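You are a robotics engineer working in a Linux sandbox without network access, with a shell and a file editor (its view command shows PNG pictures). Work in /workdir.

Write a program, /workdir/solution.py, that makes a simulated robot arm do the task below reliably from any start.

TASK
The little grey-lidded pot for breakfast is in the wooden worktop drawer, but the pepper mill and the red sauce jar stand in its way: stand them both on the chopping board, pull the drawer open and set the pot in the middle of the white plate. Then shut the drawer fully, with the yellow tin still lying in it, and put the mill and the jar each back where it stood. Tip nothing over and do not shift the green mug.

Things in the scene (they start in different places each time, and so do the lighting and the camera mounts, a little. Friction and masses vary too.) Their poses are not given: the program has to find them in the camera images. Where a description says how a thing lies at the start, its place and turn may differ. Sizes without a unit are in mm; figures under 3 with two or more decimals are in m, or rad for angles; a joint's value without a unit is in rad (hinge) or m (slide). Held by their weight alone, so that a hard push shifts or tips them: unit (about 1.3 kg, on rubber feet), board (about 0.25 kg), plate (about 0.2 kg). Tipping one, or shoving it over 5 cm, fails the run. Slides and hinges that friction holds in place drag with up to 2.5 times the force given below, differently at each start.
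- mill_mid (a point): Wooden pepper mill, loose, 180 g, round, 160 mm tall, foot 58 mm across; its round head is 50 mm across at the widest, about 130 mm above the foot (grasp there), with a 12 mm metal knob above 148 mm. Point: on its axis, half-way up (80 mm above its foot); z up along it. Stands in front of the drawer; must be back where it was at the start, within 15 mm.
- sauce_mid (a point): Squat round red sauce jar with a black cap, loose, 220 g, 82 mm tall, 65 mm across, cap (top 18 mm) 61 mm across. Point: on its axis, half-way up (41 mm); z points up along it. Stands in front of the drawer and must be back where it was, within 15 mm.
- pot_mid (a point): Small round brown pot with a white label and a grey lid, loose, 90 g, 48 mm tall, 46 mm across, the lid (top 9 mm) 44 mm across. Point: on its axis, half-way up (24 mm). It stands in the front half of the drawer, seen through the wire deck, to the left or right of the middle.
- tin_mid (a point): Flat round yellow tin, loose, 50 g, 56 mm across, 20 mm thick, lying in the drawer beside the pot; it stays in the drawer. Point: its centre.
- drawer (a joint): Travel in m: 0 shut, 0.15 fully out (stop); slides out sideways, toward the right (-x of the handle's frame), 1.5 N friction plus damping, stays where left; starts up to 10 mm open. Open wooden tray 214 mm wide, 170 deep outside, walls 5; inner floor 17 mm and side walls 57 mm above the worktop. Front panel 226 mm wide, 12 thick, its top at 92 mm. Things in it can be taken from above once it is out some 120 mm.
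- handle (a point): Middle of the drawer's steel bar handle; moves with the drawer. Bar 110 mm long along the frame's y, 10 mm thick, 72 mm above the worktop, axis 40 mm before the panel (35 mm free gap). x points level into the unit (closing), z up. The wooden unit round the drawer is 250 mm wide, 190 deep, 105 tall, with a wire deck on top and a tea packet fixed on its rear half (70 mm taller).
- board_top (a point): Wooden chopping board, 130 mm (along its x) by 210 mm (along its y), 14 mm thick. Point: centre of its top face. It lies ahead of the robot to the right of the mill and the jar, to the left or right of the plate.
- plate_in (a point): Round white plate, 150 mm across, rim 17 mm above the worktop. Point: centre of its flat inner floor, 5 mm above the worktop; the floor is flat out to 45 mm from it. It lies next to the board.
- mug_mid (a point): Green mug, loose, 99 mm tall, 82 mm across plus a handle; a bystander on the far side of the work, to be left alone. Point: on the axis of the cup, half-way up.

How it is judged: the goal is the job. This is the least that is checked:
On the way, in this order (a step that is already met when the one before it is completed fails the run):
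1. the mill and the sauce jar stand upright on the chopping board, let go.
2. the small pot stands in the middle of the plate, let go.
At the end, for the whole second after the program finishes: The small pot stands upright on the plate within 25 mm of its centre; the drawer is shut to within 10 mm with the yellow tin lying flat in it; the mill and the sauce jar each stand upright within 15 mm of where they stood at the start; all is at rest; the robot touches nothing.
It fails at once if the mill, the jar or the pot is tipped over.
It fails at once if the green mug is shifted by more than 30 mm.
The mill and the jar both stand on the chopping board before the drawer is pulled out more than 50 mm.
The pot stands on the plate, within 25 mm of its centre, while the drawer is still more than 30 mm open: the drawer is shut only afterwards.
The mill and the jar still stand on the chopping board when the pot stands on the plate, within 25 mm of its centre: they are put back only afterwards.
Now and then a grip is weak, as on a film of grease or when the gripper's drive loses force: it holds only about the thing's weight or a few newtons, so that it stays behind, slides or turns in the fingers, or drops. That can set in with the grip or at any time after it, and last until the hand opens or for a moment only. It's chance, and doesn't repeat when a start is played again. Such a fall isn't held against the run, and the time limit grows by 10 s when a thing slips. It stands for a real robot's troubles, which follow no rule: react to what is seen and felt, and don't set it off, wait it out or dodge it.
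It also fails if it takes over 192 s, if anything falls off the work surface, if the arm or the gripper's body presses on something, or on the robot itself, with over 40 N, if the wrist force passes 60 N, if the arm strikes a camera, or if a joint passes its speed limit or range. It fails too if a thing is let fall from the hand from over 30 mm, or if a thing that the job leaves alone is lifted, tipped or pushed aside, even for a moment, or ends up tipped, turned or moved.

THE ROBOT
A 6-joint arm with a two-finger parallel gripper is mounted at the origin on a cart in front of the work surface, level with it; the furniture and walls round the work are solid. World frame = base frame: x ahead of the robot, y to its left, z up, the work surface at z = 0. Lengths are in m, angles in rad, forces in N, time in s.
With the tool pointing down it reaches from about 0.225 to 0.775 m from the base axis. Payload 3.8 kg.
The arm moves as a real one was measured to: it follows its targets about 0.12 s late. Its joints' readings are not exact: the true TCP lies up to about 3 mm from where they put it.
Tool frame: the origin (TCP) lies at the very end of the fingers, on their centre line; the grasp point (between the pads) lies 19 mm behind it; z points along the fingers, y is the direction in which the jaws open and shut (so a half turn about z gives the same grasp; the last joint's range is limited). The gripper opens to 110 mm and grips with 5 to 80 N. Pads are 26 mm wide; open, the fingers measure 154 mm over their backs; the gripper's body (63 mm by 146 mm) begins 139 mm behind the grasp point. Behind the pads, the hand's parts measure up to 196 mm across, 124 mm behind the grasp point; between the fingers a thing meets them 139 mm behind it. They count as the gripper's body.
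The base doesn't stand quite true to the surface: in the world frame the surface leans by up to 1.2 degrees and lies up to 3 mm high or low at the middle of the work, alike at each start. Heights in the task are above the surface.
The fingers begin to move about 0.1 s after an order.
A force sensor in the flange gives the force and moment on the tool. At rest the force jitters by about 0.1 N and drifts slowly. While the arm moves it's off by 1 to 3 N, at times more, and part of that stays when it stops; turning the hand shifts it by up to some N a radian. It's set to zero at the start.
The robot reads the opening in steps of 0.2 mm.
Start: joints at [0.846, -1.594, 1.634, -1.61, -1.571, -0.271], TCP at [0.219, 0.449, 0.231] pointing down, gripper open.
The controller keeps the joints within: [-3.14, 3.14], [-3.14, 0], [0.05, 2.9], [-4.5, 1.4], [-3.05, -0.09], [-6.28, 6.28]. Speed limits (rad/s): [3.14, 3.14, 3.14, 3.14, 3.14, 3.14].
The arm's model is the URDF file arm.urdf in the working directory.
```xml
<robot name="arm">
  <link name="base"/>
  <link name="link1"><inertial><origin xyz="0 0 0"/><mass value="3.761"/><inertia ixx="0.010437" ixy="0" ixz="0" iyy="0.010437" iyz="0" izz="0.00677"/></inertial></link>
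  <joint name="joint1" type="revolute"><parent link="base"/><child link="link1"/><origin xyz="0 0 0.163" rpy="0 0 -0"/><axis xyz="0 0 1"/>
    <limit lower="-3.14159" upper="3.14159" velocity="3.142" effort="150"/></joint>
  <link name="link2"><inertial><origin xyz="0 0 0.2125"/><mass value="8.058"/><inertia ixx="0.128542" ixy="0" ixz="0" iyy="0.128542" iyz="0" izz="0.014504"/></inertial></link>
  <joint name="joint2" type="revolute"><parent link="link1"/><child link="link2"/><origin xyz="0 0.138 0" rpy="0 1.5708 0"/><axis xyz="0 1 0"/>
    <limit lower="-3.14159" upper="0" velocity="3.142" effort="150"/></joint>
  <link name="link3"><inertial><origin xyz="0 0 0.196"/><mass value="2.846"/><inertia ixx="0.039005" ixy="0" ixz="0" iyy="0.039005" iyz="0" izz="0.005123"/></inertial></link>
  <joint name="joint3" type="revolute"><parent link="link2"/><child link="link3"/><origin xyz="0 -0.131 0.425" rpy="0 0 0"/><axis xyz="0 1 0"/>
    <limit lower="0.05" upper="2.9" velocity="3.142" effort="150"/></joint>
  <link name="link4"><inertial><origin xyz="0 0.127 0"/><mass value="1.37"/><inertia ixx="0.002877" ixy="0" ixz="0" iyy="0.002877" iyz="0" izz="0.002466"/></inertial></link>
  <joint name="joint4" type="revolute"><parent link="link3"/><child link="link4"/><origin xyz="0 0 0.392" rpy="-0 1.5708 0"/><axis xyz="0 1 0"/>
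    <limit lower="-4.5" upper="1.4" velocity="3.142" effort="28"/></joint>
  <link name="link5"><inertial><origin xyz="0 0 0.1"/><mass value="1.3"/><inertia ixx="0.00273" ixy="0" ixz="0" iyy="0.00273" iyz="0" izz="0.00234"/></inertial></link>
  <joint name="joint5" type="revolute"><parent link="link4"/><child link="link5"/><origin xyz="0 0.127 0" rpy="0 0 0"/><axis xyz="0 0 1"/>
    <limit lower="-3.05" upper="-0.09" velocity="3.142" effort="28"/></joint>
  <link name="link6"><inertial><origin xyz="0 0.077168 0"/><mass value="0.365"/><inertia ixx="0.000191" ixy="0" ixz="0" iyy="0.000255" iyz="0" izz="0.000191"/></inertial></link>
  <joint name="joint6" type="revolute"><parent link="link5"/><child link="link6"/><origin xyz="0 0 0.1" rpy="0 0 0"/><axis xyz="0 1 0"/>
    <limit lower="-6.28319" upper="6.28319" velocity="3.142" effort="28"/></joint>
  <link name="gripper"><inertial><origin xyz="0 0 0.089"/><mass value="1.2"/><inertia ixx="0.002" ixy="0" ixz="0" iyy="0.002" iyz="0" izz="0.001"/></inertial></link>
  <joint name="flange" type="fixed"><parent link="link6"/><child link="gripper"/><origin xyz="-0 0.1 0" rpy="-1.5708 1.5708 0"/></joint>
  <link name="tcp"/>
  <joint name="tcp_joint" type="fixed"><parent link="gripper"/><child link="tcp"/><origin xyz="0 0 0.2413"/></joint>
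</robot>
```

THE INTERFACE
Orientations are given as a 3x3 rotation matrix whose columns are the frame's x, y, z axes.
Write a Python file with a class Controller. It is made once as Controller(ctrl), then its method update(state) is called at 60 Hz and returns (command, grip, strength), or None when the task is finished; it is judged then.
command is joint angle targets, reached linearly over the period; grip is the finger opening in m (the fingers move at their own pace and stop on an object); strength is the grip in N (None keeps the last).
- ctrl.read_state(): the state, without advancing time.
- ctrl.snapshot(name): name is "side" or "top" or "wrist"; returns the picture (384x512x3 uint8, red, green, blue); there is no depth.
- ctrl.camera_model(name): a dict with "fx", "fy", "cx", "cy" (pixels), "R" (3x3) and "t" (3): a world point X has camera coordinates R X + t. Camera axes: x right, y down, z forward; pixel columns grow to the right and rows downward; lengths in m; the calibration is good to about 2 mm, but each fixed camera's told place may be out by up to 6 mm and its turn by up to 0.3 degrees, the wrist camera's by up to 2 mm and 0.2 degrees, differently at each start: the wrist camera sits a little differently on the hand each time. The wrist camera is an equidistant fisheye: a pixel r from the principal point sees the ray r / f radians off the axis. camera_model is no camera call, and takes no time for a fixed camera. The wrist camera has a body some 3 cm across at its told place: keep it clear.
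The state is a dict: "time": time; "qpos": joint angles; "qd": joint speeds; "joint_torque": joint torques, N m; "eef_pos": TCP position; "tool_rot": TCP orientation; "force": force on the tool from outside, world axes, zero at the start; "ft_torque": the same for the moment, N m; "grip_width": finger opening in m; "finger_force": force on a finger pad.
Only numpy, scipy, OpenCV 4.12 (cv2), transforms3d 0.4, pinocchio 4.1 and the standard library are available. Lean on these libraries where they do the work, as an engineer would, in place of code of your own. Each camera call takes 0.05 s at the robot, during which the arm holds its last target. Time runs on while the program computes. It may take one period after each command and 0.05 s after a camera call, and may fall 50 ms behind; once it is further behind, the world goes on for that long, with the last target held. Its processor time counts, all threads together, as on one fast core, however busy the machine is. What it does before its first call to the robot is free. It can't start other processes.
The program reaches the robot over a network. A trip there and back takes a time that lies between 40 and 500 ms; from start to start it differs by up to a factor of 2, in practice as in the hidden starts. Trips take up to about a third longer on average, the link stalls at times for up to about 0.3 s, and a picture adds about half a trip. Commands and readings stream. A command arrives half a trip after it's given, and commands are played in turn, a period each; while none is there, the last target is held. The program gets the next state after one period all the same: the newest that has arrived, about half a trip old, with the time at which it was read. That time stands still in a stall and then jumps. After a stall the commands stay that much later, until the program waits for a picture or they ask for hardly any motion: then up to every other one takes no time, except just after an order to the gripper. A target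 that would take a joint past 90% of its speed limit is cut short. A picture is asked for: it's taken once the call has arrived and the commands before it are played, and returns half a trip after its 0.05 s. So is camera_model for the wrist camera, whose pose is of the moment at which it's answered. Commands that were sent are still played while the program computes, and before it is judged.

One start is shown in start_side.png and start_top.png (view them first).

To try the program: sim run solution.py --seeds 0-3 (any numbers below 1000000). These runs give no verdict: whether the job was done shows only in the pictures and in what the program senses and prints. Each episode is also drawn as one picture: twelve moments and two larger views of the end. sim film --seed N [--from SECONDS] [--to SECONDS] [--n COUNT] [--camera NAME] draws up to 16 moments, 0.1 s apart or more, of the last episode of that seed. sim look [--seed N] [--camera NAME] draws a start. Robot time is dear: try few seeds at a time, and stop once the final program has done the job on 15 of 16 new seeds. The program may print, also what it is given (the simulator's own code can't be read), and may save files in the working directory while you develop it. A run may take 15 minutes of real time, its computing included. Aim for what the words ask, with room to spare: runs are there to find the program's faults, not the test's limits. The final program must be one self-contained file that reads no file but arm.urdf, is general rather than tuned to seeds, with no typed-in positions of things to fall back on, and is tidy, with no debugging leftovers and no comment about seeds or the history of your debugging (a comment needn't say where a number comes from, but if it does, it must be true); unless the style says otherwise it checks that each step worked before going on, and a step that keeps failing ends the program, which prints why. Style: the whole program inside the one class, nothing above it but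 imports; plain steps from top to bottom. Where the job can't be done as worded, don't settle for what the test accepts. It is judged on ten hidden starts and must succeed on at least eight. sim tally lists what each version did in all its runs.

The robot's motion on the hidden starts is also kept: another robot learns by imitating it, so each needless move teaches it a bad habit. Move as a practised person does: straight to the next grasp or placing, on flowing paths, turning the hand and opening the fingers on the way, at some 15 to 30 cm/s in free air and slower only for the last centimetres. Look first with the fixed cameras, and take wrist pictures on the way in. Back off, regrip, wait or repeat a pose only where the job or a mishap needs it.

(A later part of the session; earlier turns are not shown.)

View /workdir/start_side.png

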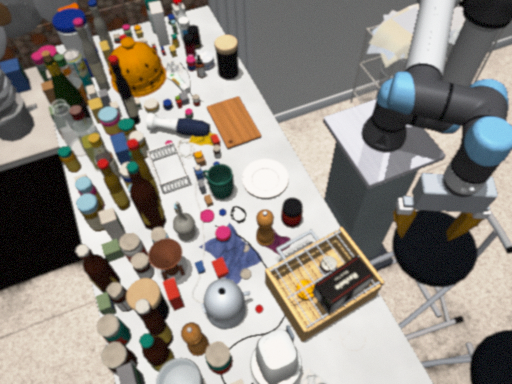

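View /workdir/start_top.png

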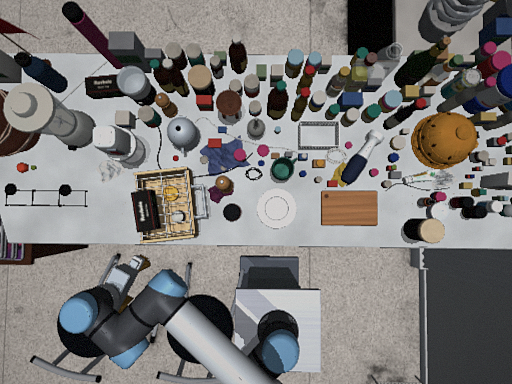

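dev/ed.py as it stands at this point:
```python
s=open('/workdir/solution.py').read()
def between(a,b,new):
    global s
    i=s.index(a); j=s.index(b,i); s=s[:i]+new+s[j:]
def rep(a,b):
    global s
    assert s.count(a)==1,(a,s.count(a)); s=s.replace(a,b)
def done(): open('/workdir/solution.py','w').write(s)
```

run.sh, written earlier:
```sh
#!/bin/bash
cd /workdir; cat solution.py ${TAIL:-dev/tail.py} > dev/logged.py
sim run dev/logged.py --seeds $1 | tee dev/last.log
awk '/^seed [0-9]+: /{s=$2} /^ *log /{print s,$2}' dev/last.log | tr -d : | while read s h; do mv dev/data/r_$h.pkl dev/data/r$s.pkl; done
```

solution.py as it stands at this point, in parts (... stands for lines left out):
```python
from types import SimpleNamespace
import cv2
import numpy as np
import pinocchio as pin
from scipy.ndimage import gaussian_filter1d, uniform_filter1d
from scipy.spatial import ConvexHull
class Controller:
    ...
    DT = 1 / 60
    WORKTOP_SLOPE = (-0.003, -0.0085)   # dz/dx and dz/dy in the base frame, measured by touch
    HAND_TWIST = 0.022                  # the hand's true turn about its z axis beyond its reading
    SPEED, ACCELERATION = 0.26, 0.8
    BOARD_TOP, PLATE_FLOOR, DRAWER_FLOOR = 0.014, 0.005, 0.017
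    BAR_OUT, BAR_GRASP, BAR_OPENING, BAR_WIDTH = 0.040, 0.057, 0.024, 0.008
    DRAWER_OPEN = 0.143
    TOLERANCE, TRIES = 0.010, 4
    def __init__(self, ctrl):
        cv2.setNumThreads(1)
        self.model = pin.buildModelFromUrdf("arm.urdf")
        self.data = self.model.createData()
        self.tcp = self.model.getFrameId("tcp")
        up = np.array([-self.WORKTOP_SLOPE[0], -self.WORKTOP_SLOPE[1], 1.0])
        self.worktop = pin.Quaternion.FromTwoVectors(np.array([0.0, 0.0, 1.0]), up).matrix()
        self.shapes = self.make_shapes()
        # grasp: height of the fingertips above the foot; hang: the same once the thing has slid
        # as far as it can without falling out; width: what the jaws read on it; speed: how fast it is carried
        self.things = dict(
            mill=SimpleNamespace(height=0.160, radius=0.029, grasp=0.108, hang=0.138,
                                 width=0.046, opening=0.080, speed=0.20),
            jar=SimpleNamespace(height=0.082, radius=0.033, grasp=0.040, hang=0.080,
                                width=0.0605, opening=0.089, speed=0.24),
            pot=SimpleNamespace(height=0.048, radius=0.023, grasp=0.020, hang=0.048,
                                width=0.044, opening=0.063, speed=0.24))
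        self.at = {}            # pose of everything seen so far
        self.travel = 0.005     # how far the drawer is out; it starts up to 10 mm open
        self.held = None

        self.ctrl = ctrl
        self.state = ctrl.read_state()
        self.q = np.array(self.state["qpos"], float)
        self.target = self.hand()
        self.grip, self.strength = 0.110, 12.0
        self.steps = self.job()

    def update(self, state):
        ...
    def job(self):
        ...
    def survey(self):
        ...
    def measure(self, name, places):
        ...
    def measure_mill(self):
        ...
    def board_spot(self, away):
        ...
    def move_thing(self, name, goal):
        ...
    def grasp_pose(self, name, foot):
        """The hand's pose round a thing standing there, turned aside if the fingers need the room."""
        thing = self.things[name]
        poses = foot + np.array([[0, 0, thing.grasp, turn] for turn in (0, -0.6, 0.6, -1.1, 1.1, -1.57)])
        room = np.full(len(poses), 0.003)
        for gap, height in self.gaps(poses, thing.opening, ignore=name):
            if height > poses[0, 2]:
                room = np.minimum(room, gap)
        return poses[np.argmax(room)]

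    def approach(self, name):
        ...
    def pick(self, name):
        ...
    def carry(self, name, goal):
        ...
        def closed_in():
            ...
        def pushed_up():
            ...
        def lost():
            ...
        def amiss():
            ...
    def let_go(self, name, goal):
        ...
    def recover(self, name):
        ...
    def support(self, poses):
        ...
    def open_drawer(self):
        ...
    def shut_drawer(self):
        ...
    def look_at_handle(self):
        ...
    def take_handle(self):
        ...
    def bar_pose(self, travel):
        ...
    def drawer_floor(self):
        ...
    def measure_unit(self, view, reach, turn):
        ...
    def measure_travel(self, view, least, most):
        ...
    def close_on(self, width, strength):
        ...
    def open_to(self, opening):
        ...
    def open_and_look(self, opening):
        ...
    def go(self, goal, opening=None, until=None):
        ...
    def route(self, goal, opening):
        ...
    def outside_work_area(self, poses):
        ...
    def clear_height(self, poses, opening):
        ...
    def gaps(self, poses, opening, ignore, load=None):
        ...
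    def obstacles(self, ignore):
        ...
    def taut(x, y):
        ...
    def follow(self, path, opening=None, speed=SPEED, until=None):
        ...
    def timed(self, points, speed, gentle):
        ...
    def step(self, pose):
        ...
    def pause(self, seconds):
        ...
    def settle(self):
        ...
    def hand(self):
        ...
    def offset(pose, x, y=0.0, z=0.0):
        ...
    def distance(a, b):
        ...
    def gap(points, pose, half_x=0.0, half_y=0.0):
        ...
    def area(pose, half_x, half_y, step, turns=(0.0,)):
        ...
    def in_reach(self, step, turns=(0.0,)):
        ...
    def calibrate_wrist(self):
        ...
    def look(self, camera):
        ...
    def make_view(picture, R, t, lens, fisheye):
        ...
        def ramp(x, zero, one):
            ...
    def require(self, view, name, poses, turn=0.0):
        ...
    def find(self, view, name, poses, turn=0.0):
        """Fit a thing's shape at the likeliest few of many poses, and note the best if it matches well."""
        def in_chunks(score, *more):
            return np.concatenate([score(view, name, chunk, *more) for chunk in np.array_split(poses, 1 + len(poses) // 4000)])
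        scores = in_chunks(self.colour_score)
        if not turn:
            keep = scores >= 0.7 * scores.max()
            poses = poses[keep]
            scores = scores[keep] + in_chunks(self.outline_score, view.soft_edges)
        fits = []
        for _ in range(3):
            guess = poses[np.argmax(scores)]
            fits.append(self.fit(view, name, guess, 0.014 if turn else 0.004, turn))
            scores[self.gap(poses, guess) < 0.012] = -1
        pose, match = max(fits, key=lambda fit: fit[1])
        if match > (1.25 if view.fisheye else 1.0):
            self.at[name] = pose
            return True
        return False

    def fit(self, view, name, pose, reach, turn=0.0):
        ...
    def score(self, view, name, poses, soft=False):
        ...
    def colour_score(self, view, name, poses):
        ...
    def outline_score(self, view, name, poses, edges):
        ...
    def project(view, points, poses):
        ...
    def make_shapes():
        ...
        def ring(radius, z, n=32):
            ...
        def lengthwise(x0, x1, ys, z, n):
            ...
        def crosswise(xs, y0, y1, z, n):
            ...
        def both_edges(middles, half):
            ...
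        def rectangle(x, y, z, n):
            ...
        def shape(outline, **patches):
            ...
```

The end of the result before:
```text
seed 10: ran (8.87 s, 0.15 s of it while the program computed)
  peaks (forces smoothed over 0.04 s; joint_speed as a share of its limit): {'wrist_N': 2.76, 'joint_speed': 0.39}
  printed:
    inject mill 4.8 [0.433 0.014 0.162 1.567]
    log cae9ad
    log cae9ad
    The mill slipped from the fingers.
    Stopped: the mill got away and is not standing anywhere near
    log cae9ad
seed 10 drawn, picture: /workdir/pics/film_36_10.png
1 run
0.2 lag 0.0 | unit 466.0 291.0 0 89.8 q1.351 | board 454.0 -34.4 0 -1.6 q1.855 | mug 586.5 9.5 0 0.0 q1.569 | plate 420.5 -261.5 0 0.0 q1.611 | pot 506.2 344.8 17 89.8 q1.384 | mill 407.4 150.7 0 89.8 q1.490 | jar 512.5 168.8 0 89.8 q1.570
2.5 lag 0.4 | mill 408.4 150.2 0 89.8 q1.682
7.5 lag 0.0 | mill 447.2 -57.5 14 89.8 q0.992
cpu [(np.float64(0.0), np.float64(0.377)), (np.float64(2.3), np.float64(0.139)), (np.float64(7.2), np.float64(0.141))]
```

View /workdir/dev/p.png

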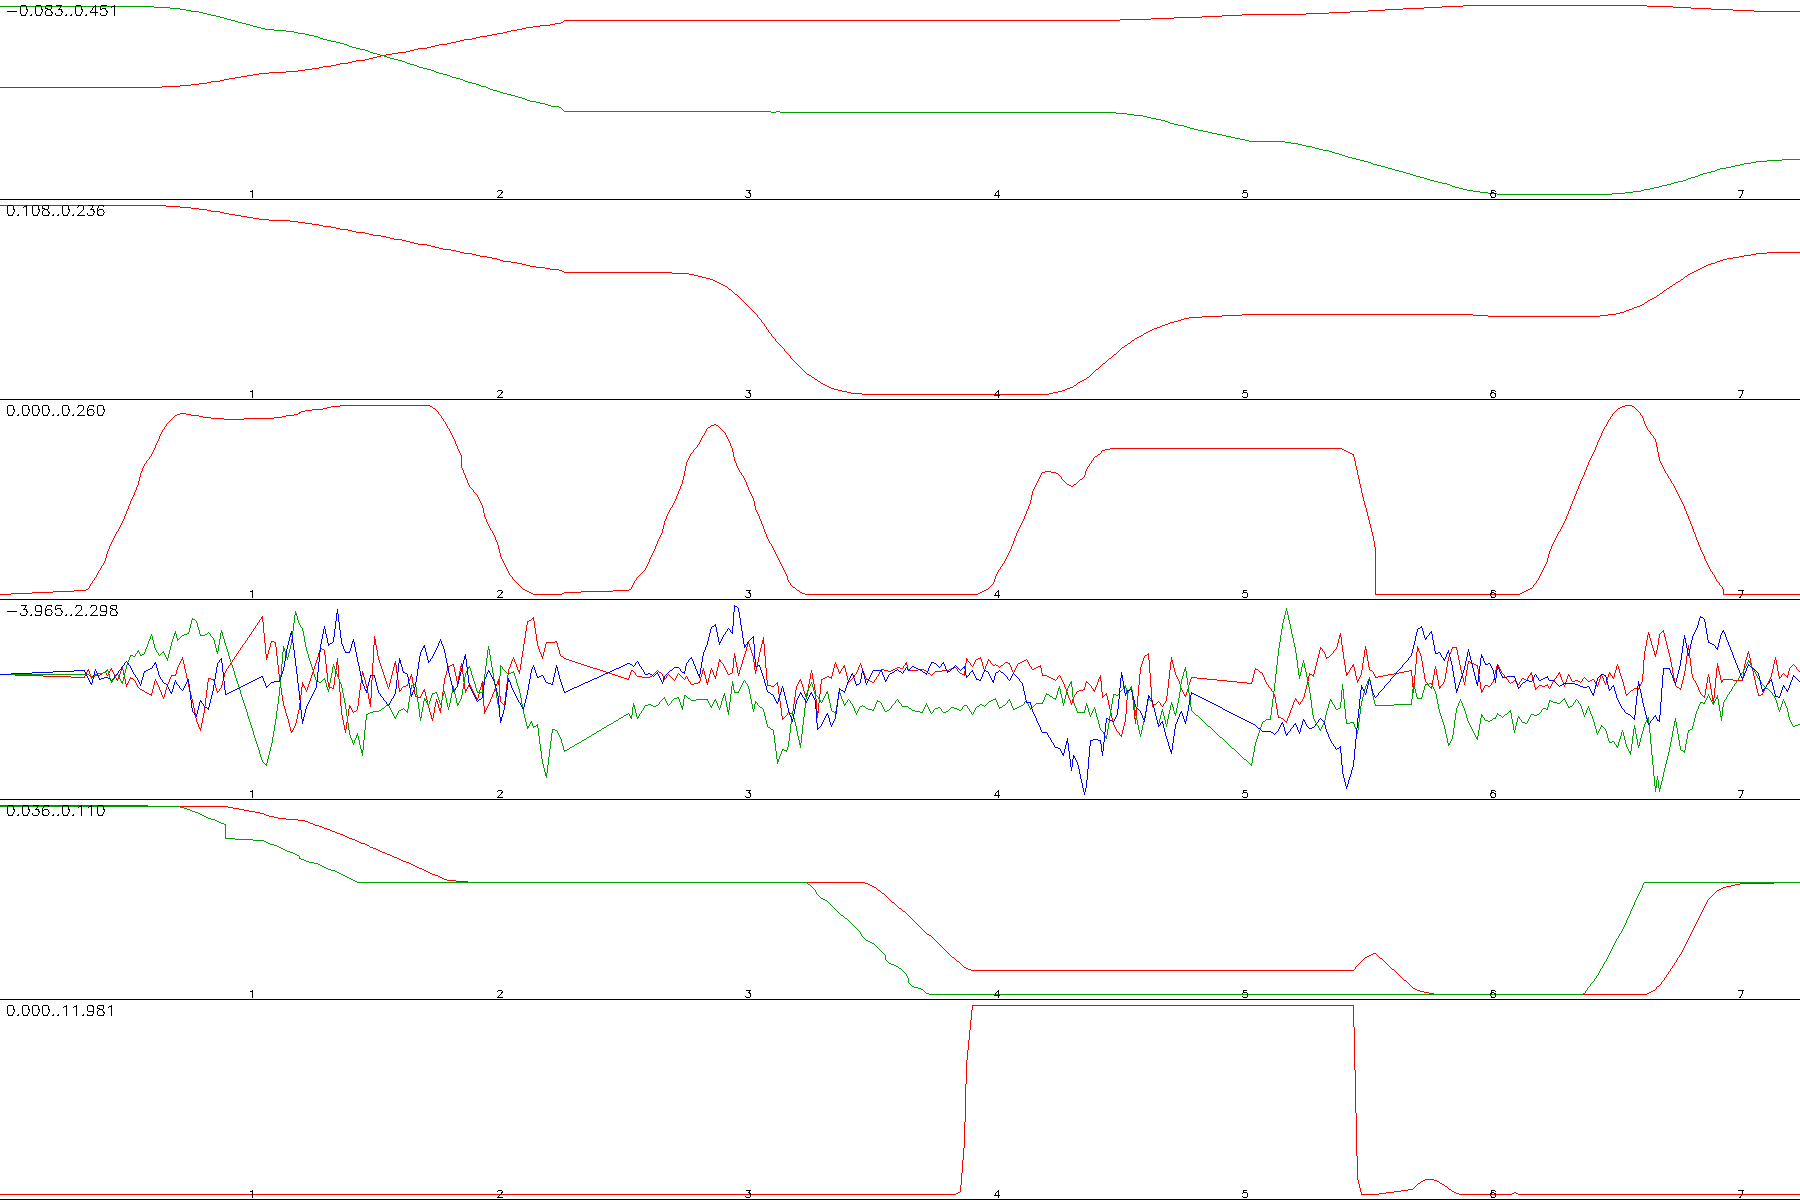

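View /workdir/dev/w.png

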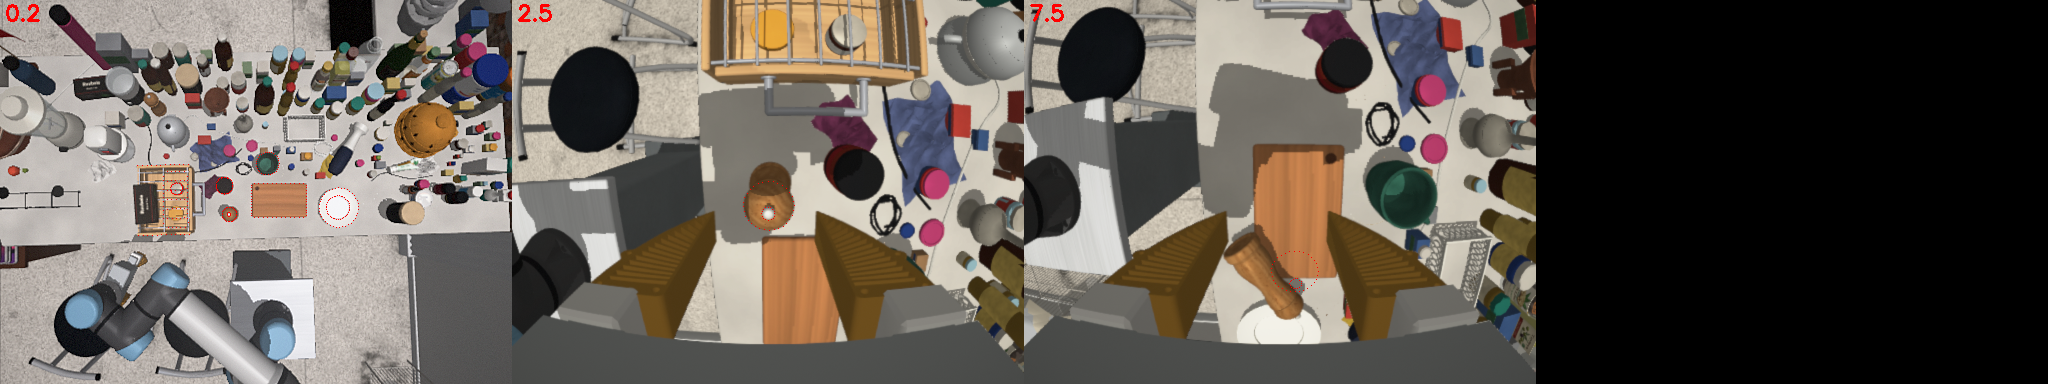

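```bash
cd /workdir; sed -i 's/hang=0.138/hang=0.146/' solution.py; echo "{2:(60,2),3:(105,12),5:(70,12),7:(2,30)}" > dev/plan.txt; TAIL=dev/tail_fault.py dev/run.sh 10; cd dev; python3 show.py 10
```

View /workdir/dev/p.png

View /workdir/dev/w.png

```text
seed 10: ran (44.0 s, 0.29 s of it while the program computed)
  peaks (forces smoothed over 0.04 s; joint_speed as a share of its limit): {'wrist_N': 11.71, 'joint_speed': 0.61}
  printed:
    inject jar 11.9 [0.476 0.051 0.104 1.567]
    The jar may have slid in the fingers; feeling for the ground with it.
    inject pot 26.3 [0.397 0.061 0.138 0.216]
    log cae9ad
    The pot slipped from the fingers.
    The pot is not in the fingers.
    The pot is not in the fingers.
    The pot is not in the fingers.
    Stopped: could not put the pot in its place in 4 tries
    log cae9ad
seed 10 drawn, picture: /workdir/pics/film_37_10.png
1 run
0.2 lag 0.0 | unit 466.0 291.0 0 89.8 q1.351 | board 454.0 -34.4 0 -1.6 q1.855 | mug 586.5 9.5 0 0.0 q1.569 | plate 420.5 -261.5 0 0.0 q1.611 | pot 506.2 344.8 17 89.8 q1.384 | mill 407.4 150.7 0 89.8 q1.490 | jar 512.5 168.8 0 89.8 q1.570
2.5 lag 0.3 | mill 408.7 150.0 0 89.8 q1.682
7.2 lag 0.0 | mill 451.9 -93.2 14 89.8 q1.674
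9.5 lag 0.1 | jar 515.5 173.3 0 89.8 q1.658
15.9 lag 0.0 | jar 455.6 -7.5 14 89.8 q1.514
18.4 lag 0.1 | deck 464.8 291.5 0 89.3 q1.444 | drawer 464.7 287.5 0 89.3 q0.004
23.3 lag 0.1 | pot 506.6 212.0 17 89.3 q1.713
29.1 lag 0.0 | pot 434.0 131.1 0 13.6 q1.292
33.9 lag 0.0 | pot 499.4 127.6 0 13.6 q1.295
38.1 lag 0.0 | pot 579.6 99.9 0 13.6 q1.393
42.6 lag 0.1 | pot 583.2 84.1 0 13.6 q1.338
cpu [(np.float64(0.0), np.float64(0.489)), (np.float64(2.3), np.float64(0.151)), (np.float64(4.0), np.float64(0.03)), (np.float64(7.0), np.float64(0.117)), (np.float64(9.3), np.float64(0.157)), (np.float64(10.9), np.float64(0.019)), (np.float64(15.7), np.float64(0.058)), (np.float64(18.2), np.float64(0.079)), (np.float64(23.1), np.float64(0.077)), (np.float64(24.6), np.float64(0.035)), (np.float64(28.9), np.float64(0.05)), (np.float64(33.7), np.float64(0.059)), (np.float64(37.9), np.float64(0.093)), (np.float64(42.4), np.float64(0.044))]
```

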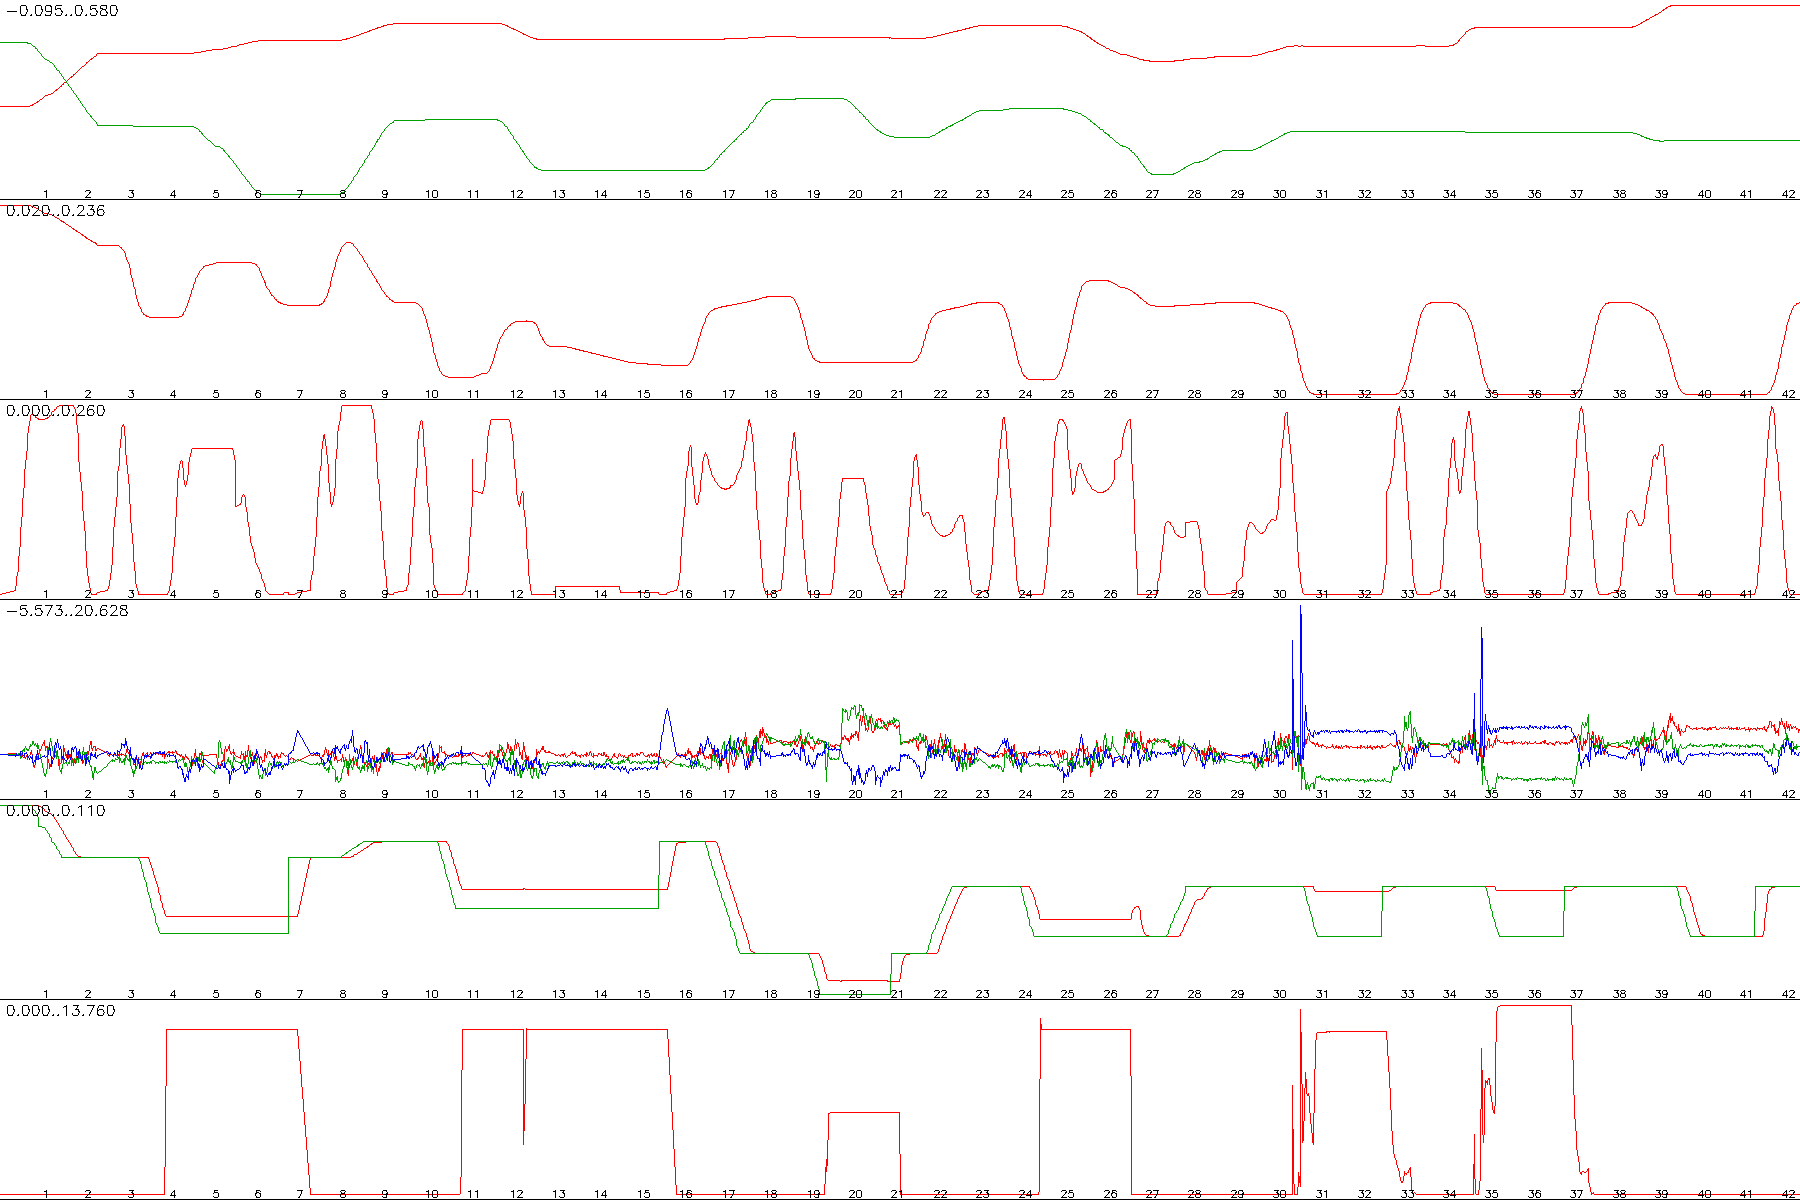

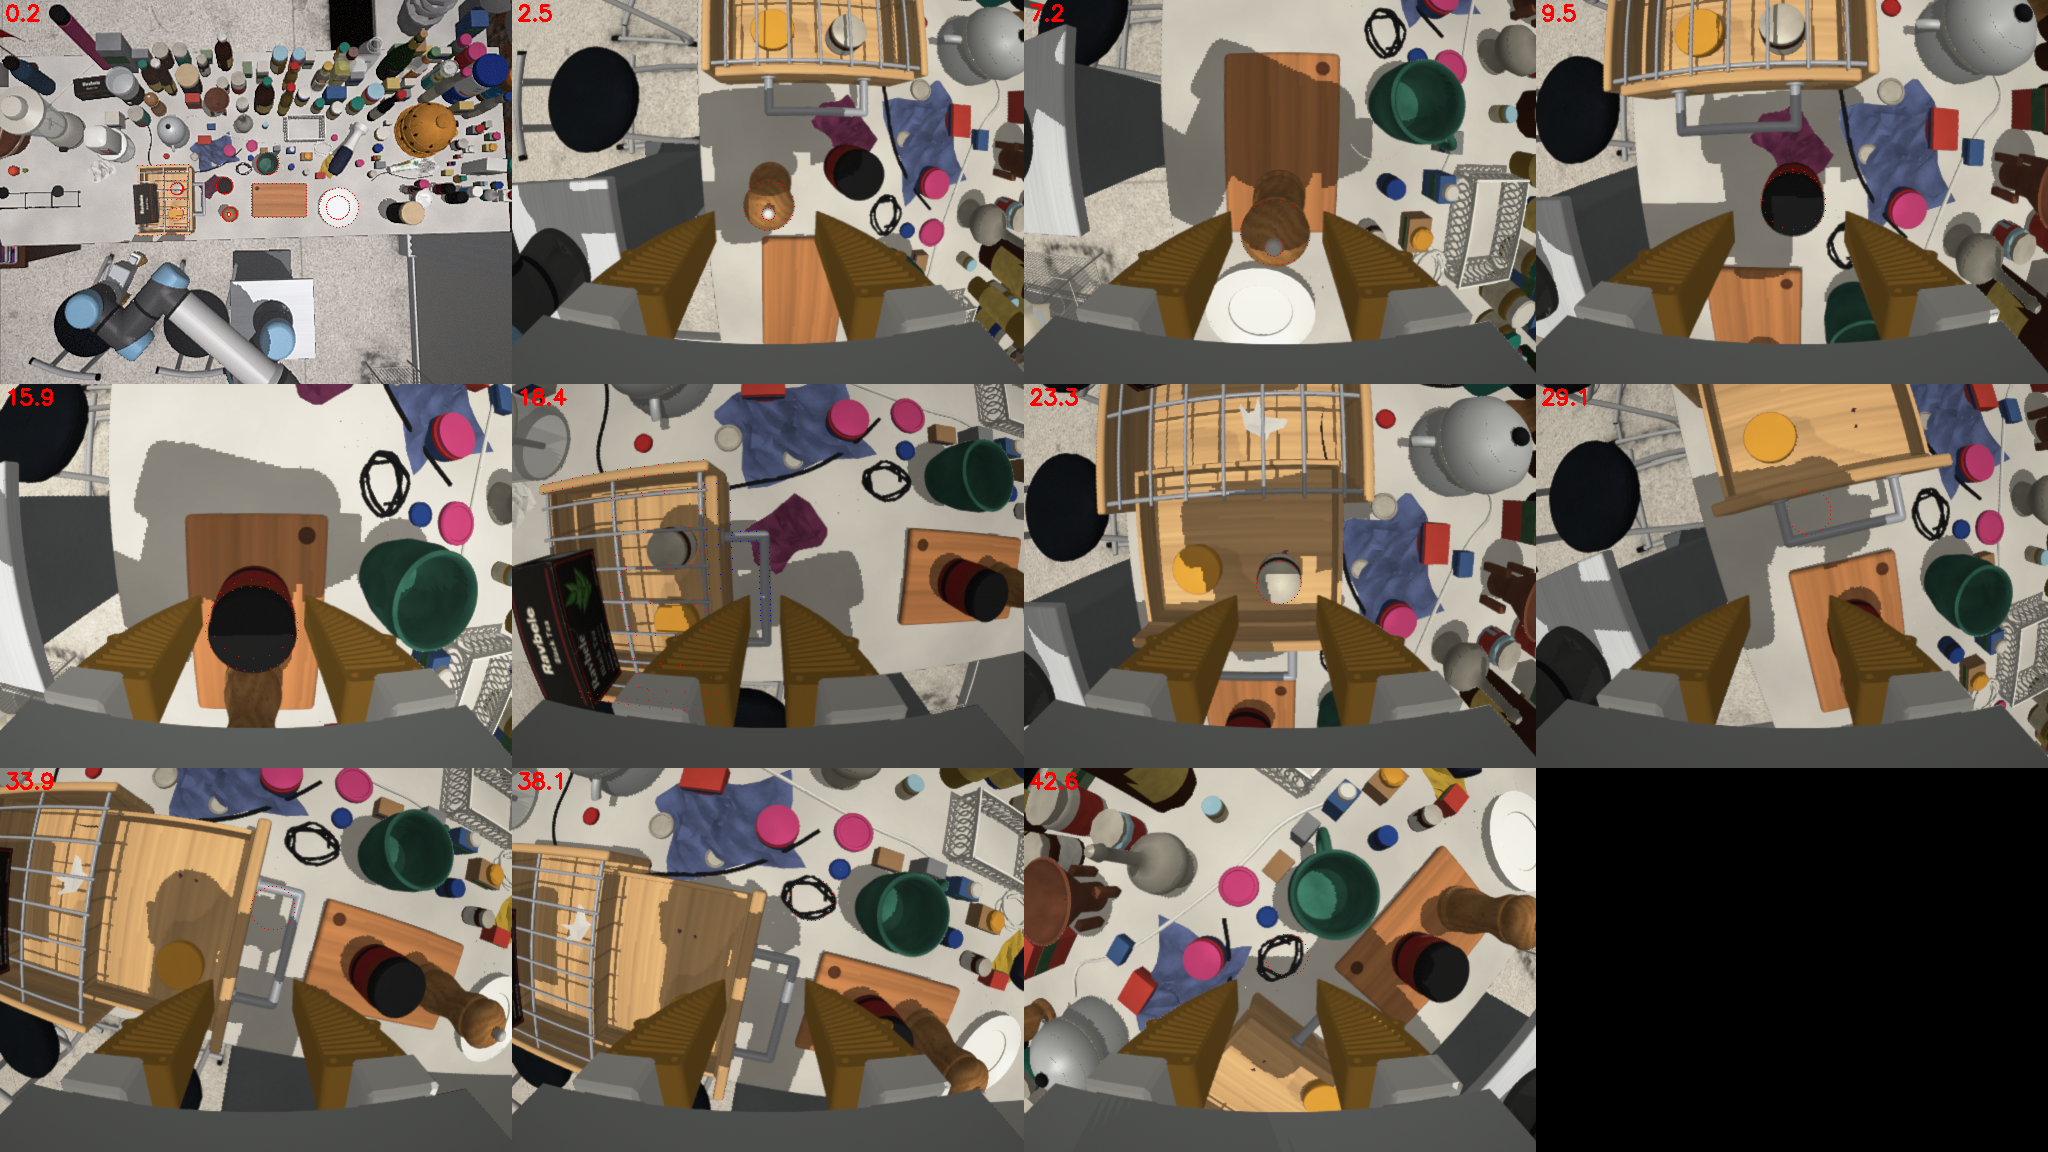

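```bash
cd /workdir/dev; python3 - <<'E'
from ed import *
between("        # grasp: height","        self.at = {}",'''        # grasp: height of the fingertips above the foot; hang: the same once the thing has slid as far
        # as it can without falling out; width: what the jaws read on it; speed: how fast it is carried;
        # match: the least score at which a wrist picture is taken to show it standing upright
        self.things = dict(
            mill=SimpleNamespace(height=0.160, radius=0.029, grasp=0.108, hang=0.146,
                                 width=0.046, opening=0.080, speed=0.22, match=1.3),
            jar=SimpleNamespace(height=0.082, radius=0.033, grasp=0.040, hang=0.080,
                                width=0.0605, opening=0.089, speed=0.25, match=1.3),
            pot=SimpleNamespace(height=0.048, radius=0.023, grasp=0.020, hang=0.048,
                                width=0.044, opening=0.063, speed=0.25, match=1.43))
''')
rep("(1.25 if view.fisheye else 1.0)","(self.things[name].match if view.fisheye else 1.0)")
rep('''        return poses[np.argmax(room)]
''','''        if room.max() < -0.005:
            raise RuntimeError(f"there is no room for the fingers round the {name}")
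        return poses[np.argmax(room)]
''')
done()
E
cd ..; echo "{2:(50,4),3:(2,30),5:(60,12),7:(2,30)}" > dev/plan.txt; TAIL=dev/tail_fault.py dev/run.sh 11; cd dev; python3 show.py 11
```

View /workdir/dev/p.png

View /workdir/dev/w.png

```text
seed 11: stopped at 44.69 s: the force at the wrist passed 60 N (44.69 s, 0.45 s of it while the program computed)
  peaks (forces smoothed over 0.04 s; joint_speed as a share of its limit): {'wrist_N': 63.47, 'joint_speed': 0.59}
  printed:
    inject jar 12.0 [0.475 0.049 0.104 1.551]
    log 095410
    The jar may have slid in the fingers; feeling for the ground with it.
    inject pot 26.0 [0.41  0.179 0.037 1.541]
    log 095410
    The pot may have slid in the fingers; feeling for the ground with it.
    The pot slipped from the fingers.
    inject jar 44.2 [0.499 0.103 0.103 1.551]
    log 095410
seed 11 drawn, picture: /workdir/pics/film_38_11.png
1 run
0.3 lag 0.1 | unit 451.0 258.9 0 88.9 q1.316 | board 437.3 -44.7 0 0.7 q1.710 | mug 575.5 -8.5 0 0.0 q1.622 | plate 400.0 -259.5 0 0.0 q1.575 | pot 402.6 317.9 17 88.9 q1.332 | mill 399.5 136.9 0 88.9 q1.470 | jar 499.9 128.9 0 88.9 q1.784
2.8 lag 0.1 | mill 409.6 139.0 0 88.9 q1.733
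7.7 lag 0.0 | mill 446.8 -102.2 14 88.9 q1.652
9.8 lag 0.1 | jar 513.2 134.6 0 88.9 q1.678
17.3 lag 0.0 | jar 449.3 -15.5 14 88.9 q1.560
19.7 lag 0.3 | deck 458.0 261.8 0 88.3 q1.429 | drawer 458.0 260.8 0 88.3 q0.001
24.7 lag 0.1 | pot 410.3 179.2 17 88.3 q1.775
28.4 lag 0.0 | pot 412.4 178.8 17 88.3 q1.783
34.2 lag 0.1 | pot 409.5 -259.7 5 -1.7 q1.656
40.2 lag 0.0 | deck 458.0 261.0 0 88.5 q1.406 | drawer 458.0 261.5 0 88.5 q-0.001
cpu [(np.float64(0.0), np.float64(0.551)), (np.float64(2.6), np.float64(0.1)), (np.float64(7.4), np.float64(0.099)), (np.float64(9.6), np.float64(0.064)), (np.float64(16.9), np.float64(0.058)), (np.float64(19.4), np.float64(0.055)), (np.float64(24.5), np.float64(0.081)), (np.float64(26.0), np.float64(0.018)), (np.float64(26.8), np.float64(0.016)), (np.float64(28.1), np.float64(0.043)), (np.float64(29.7), np.float64(0.019)), (np.float64(34.0), np.float64(0.067)), (np.float64(39.8), np.float64(0.051))]
```

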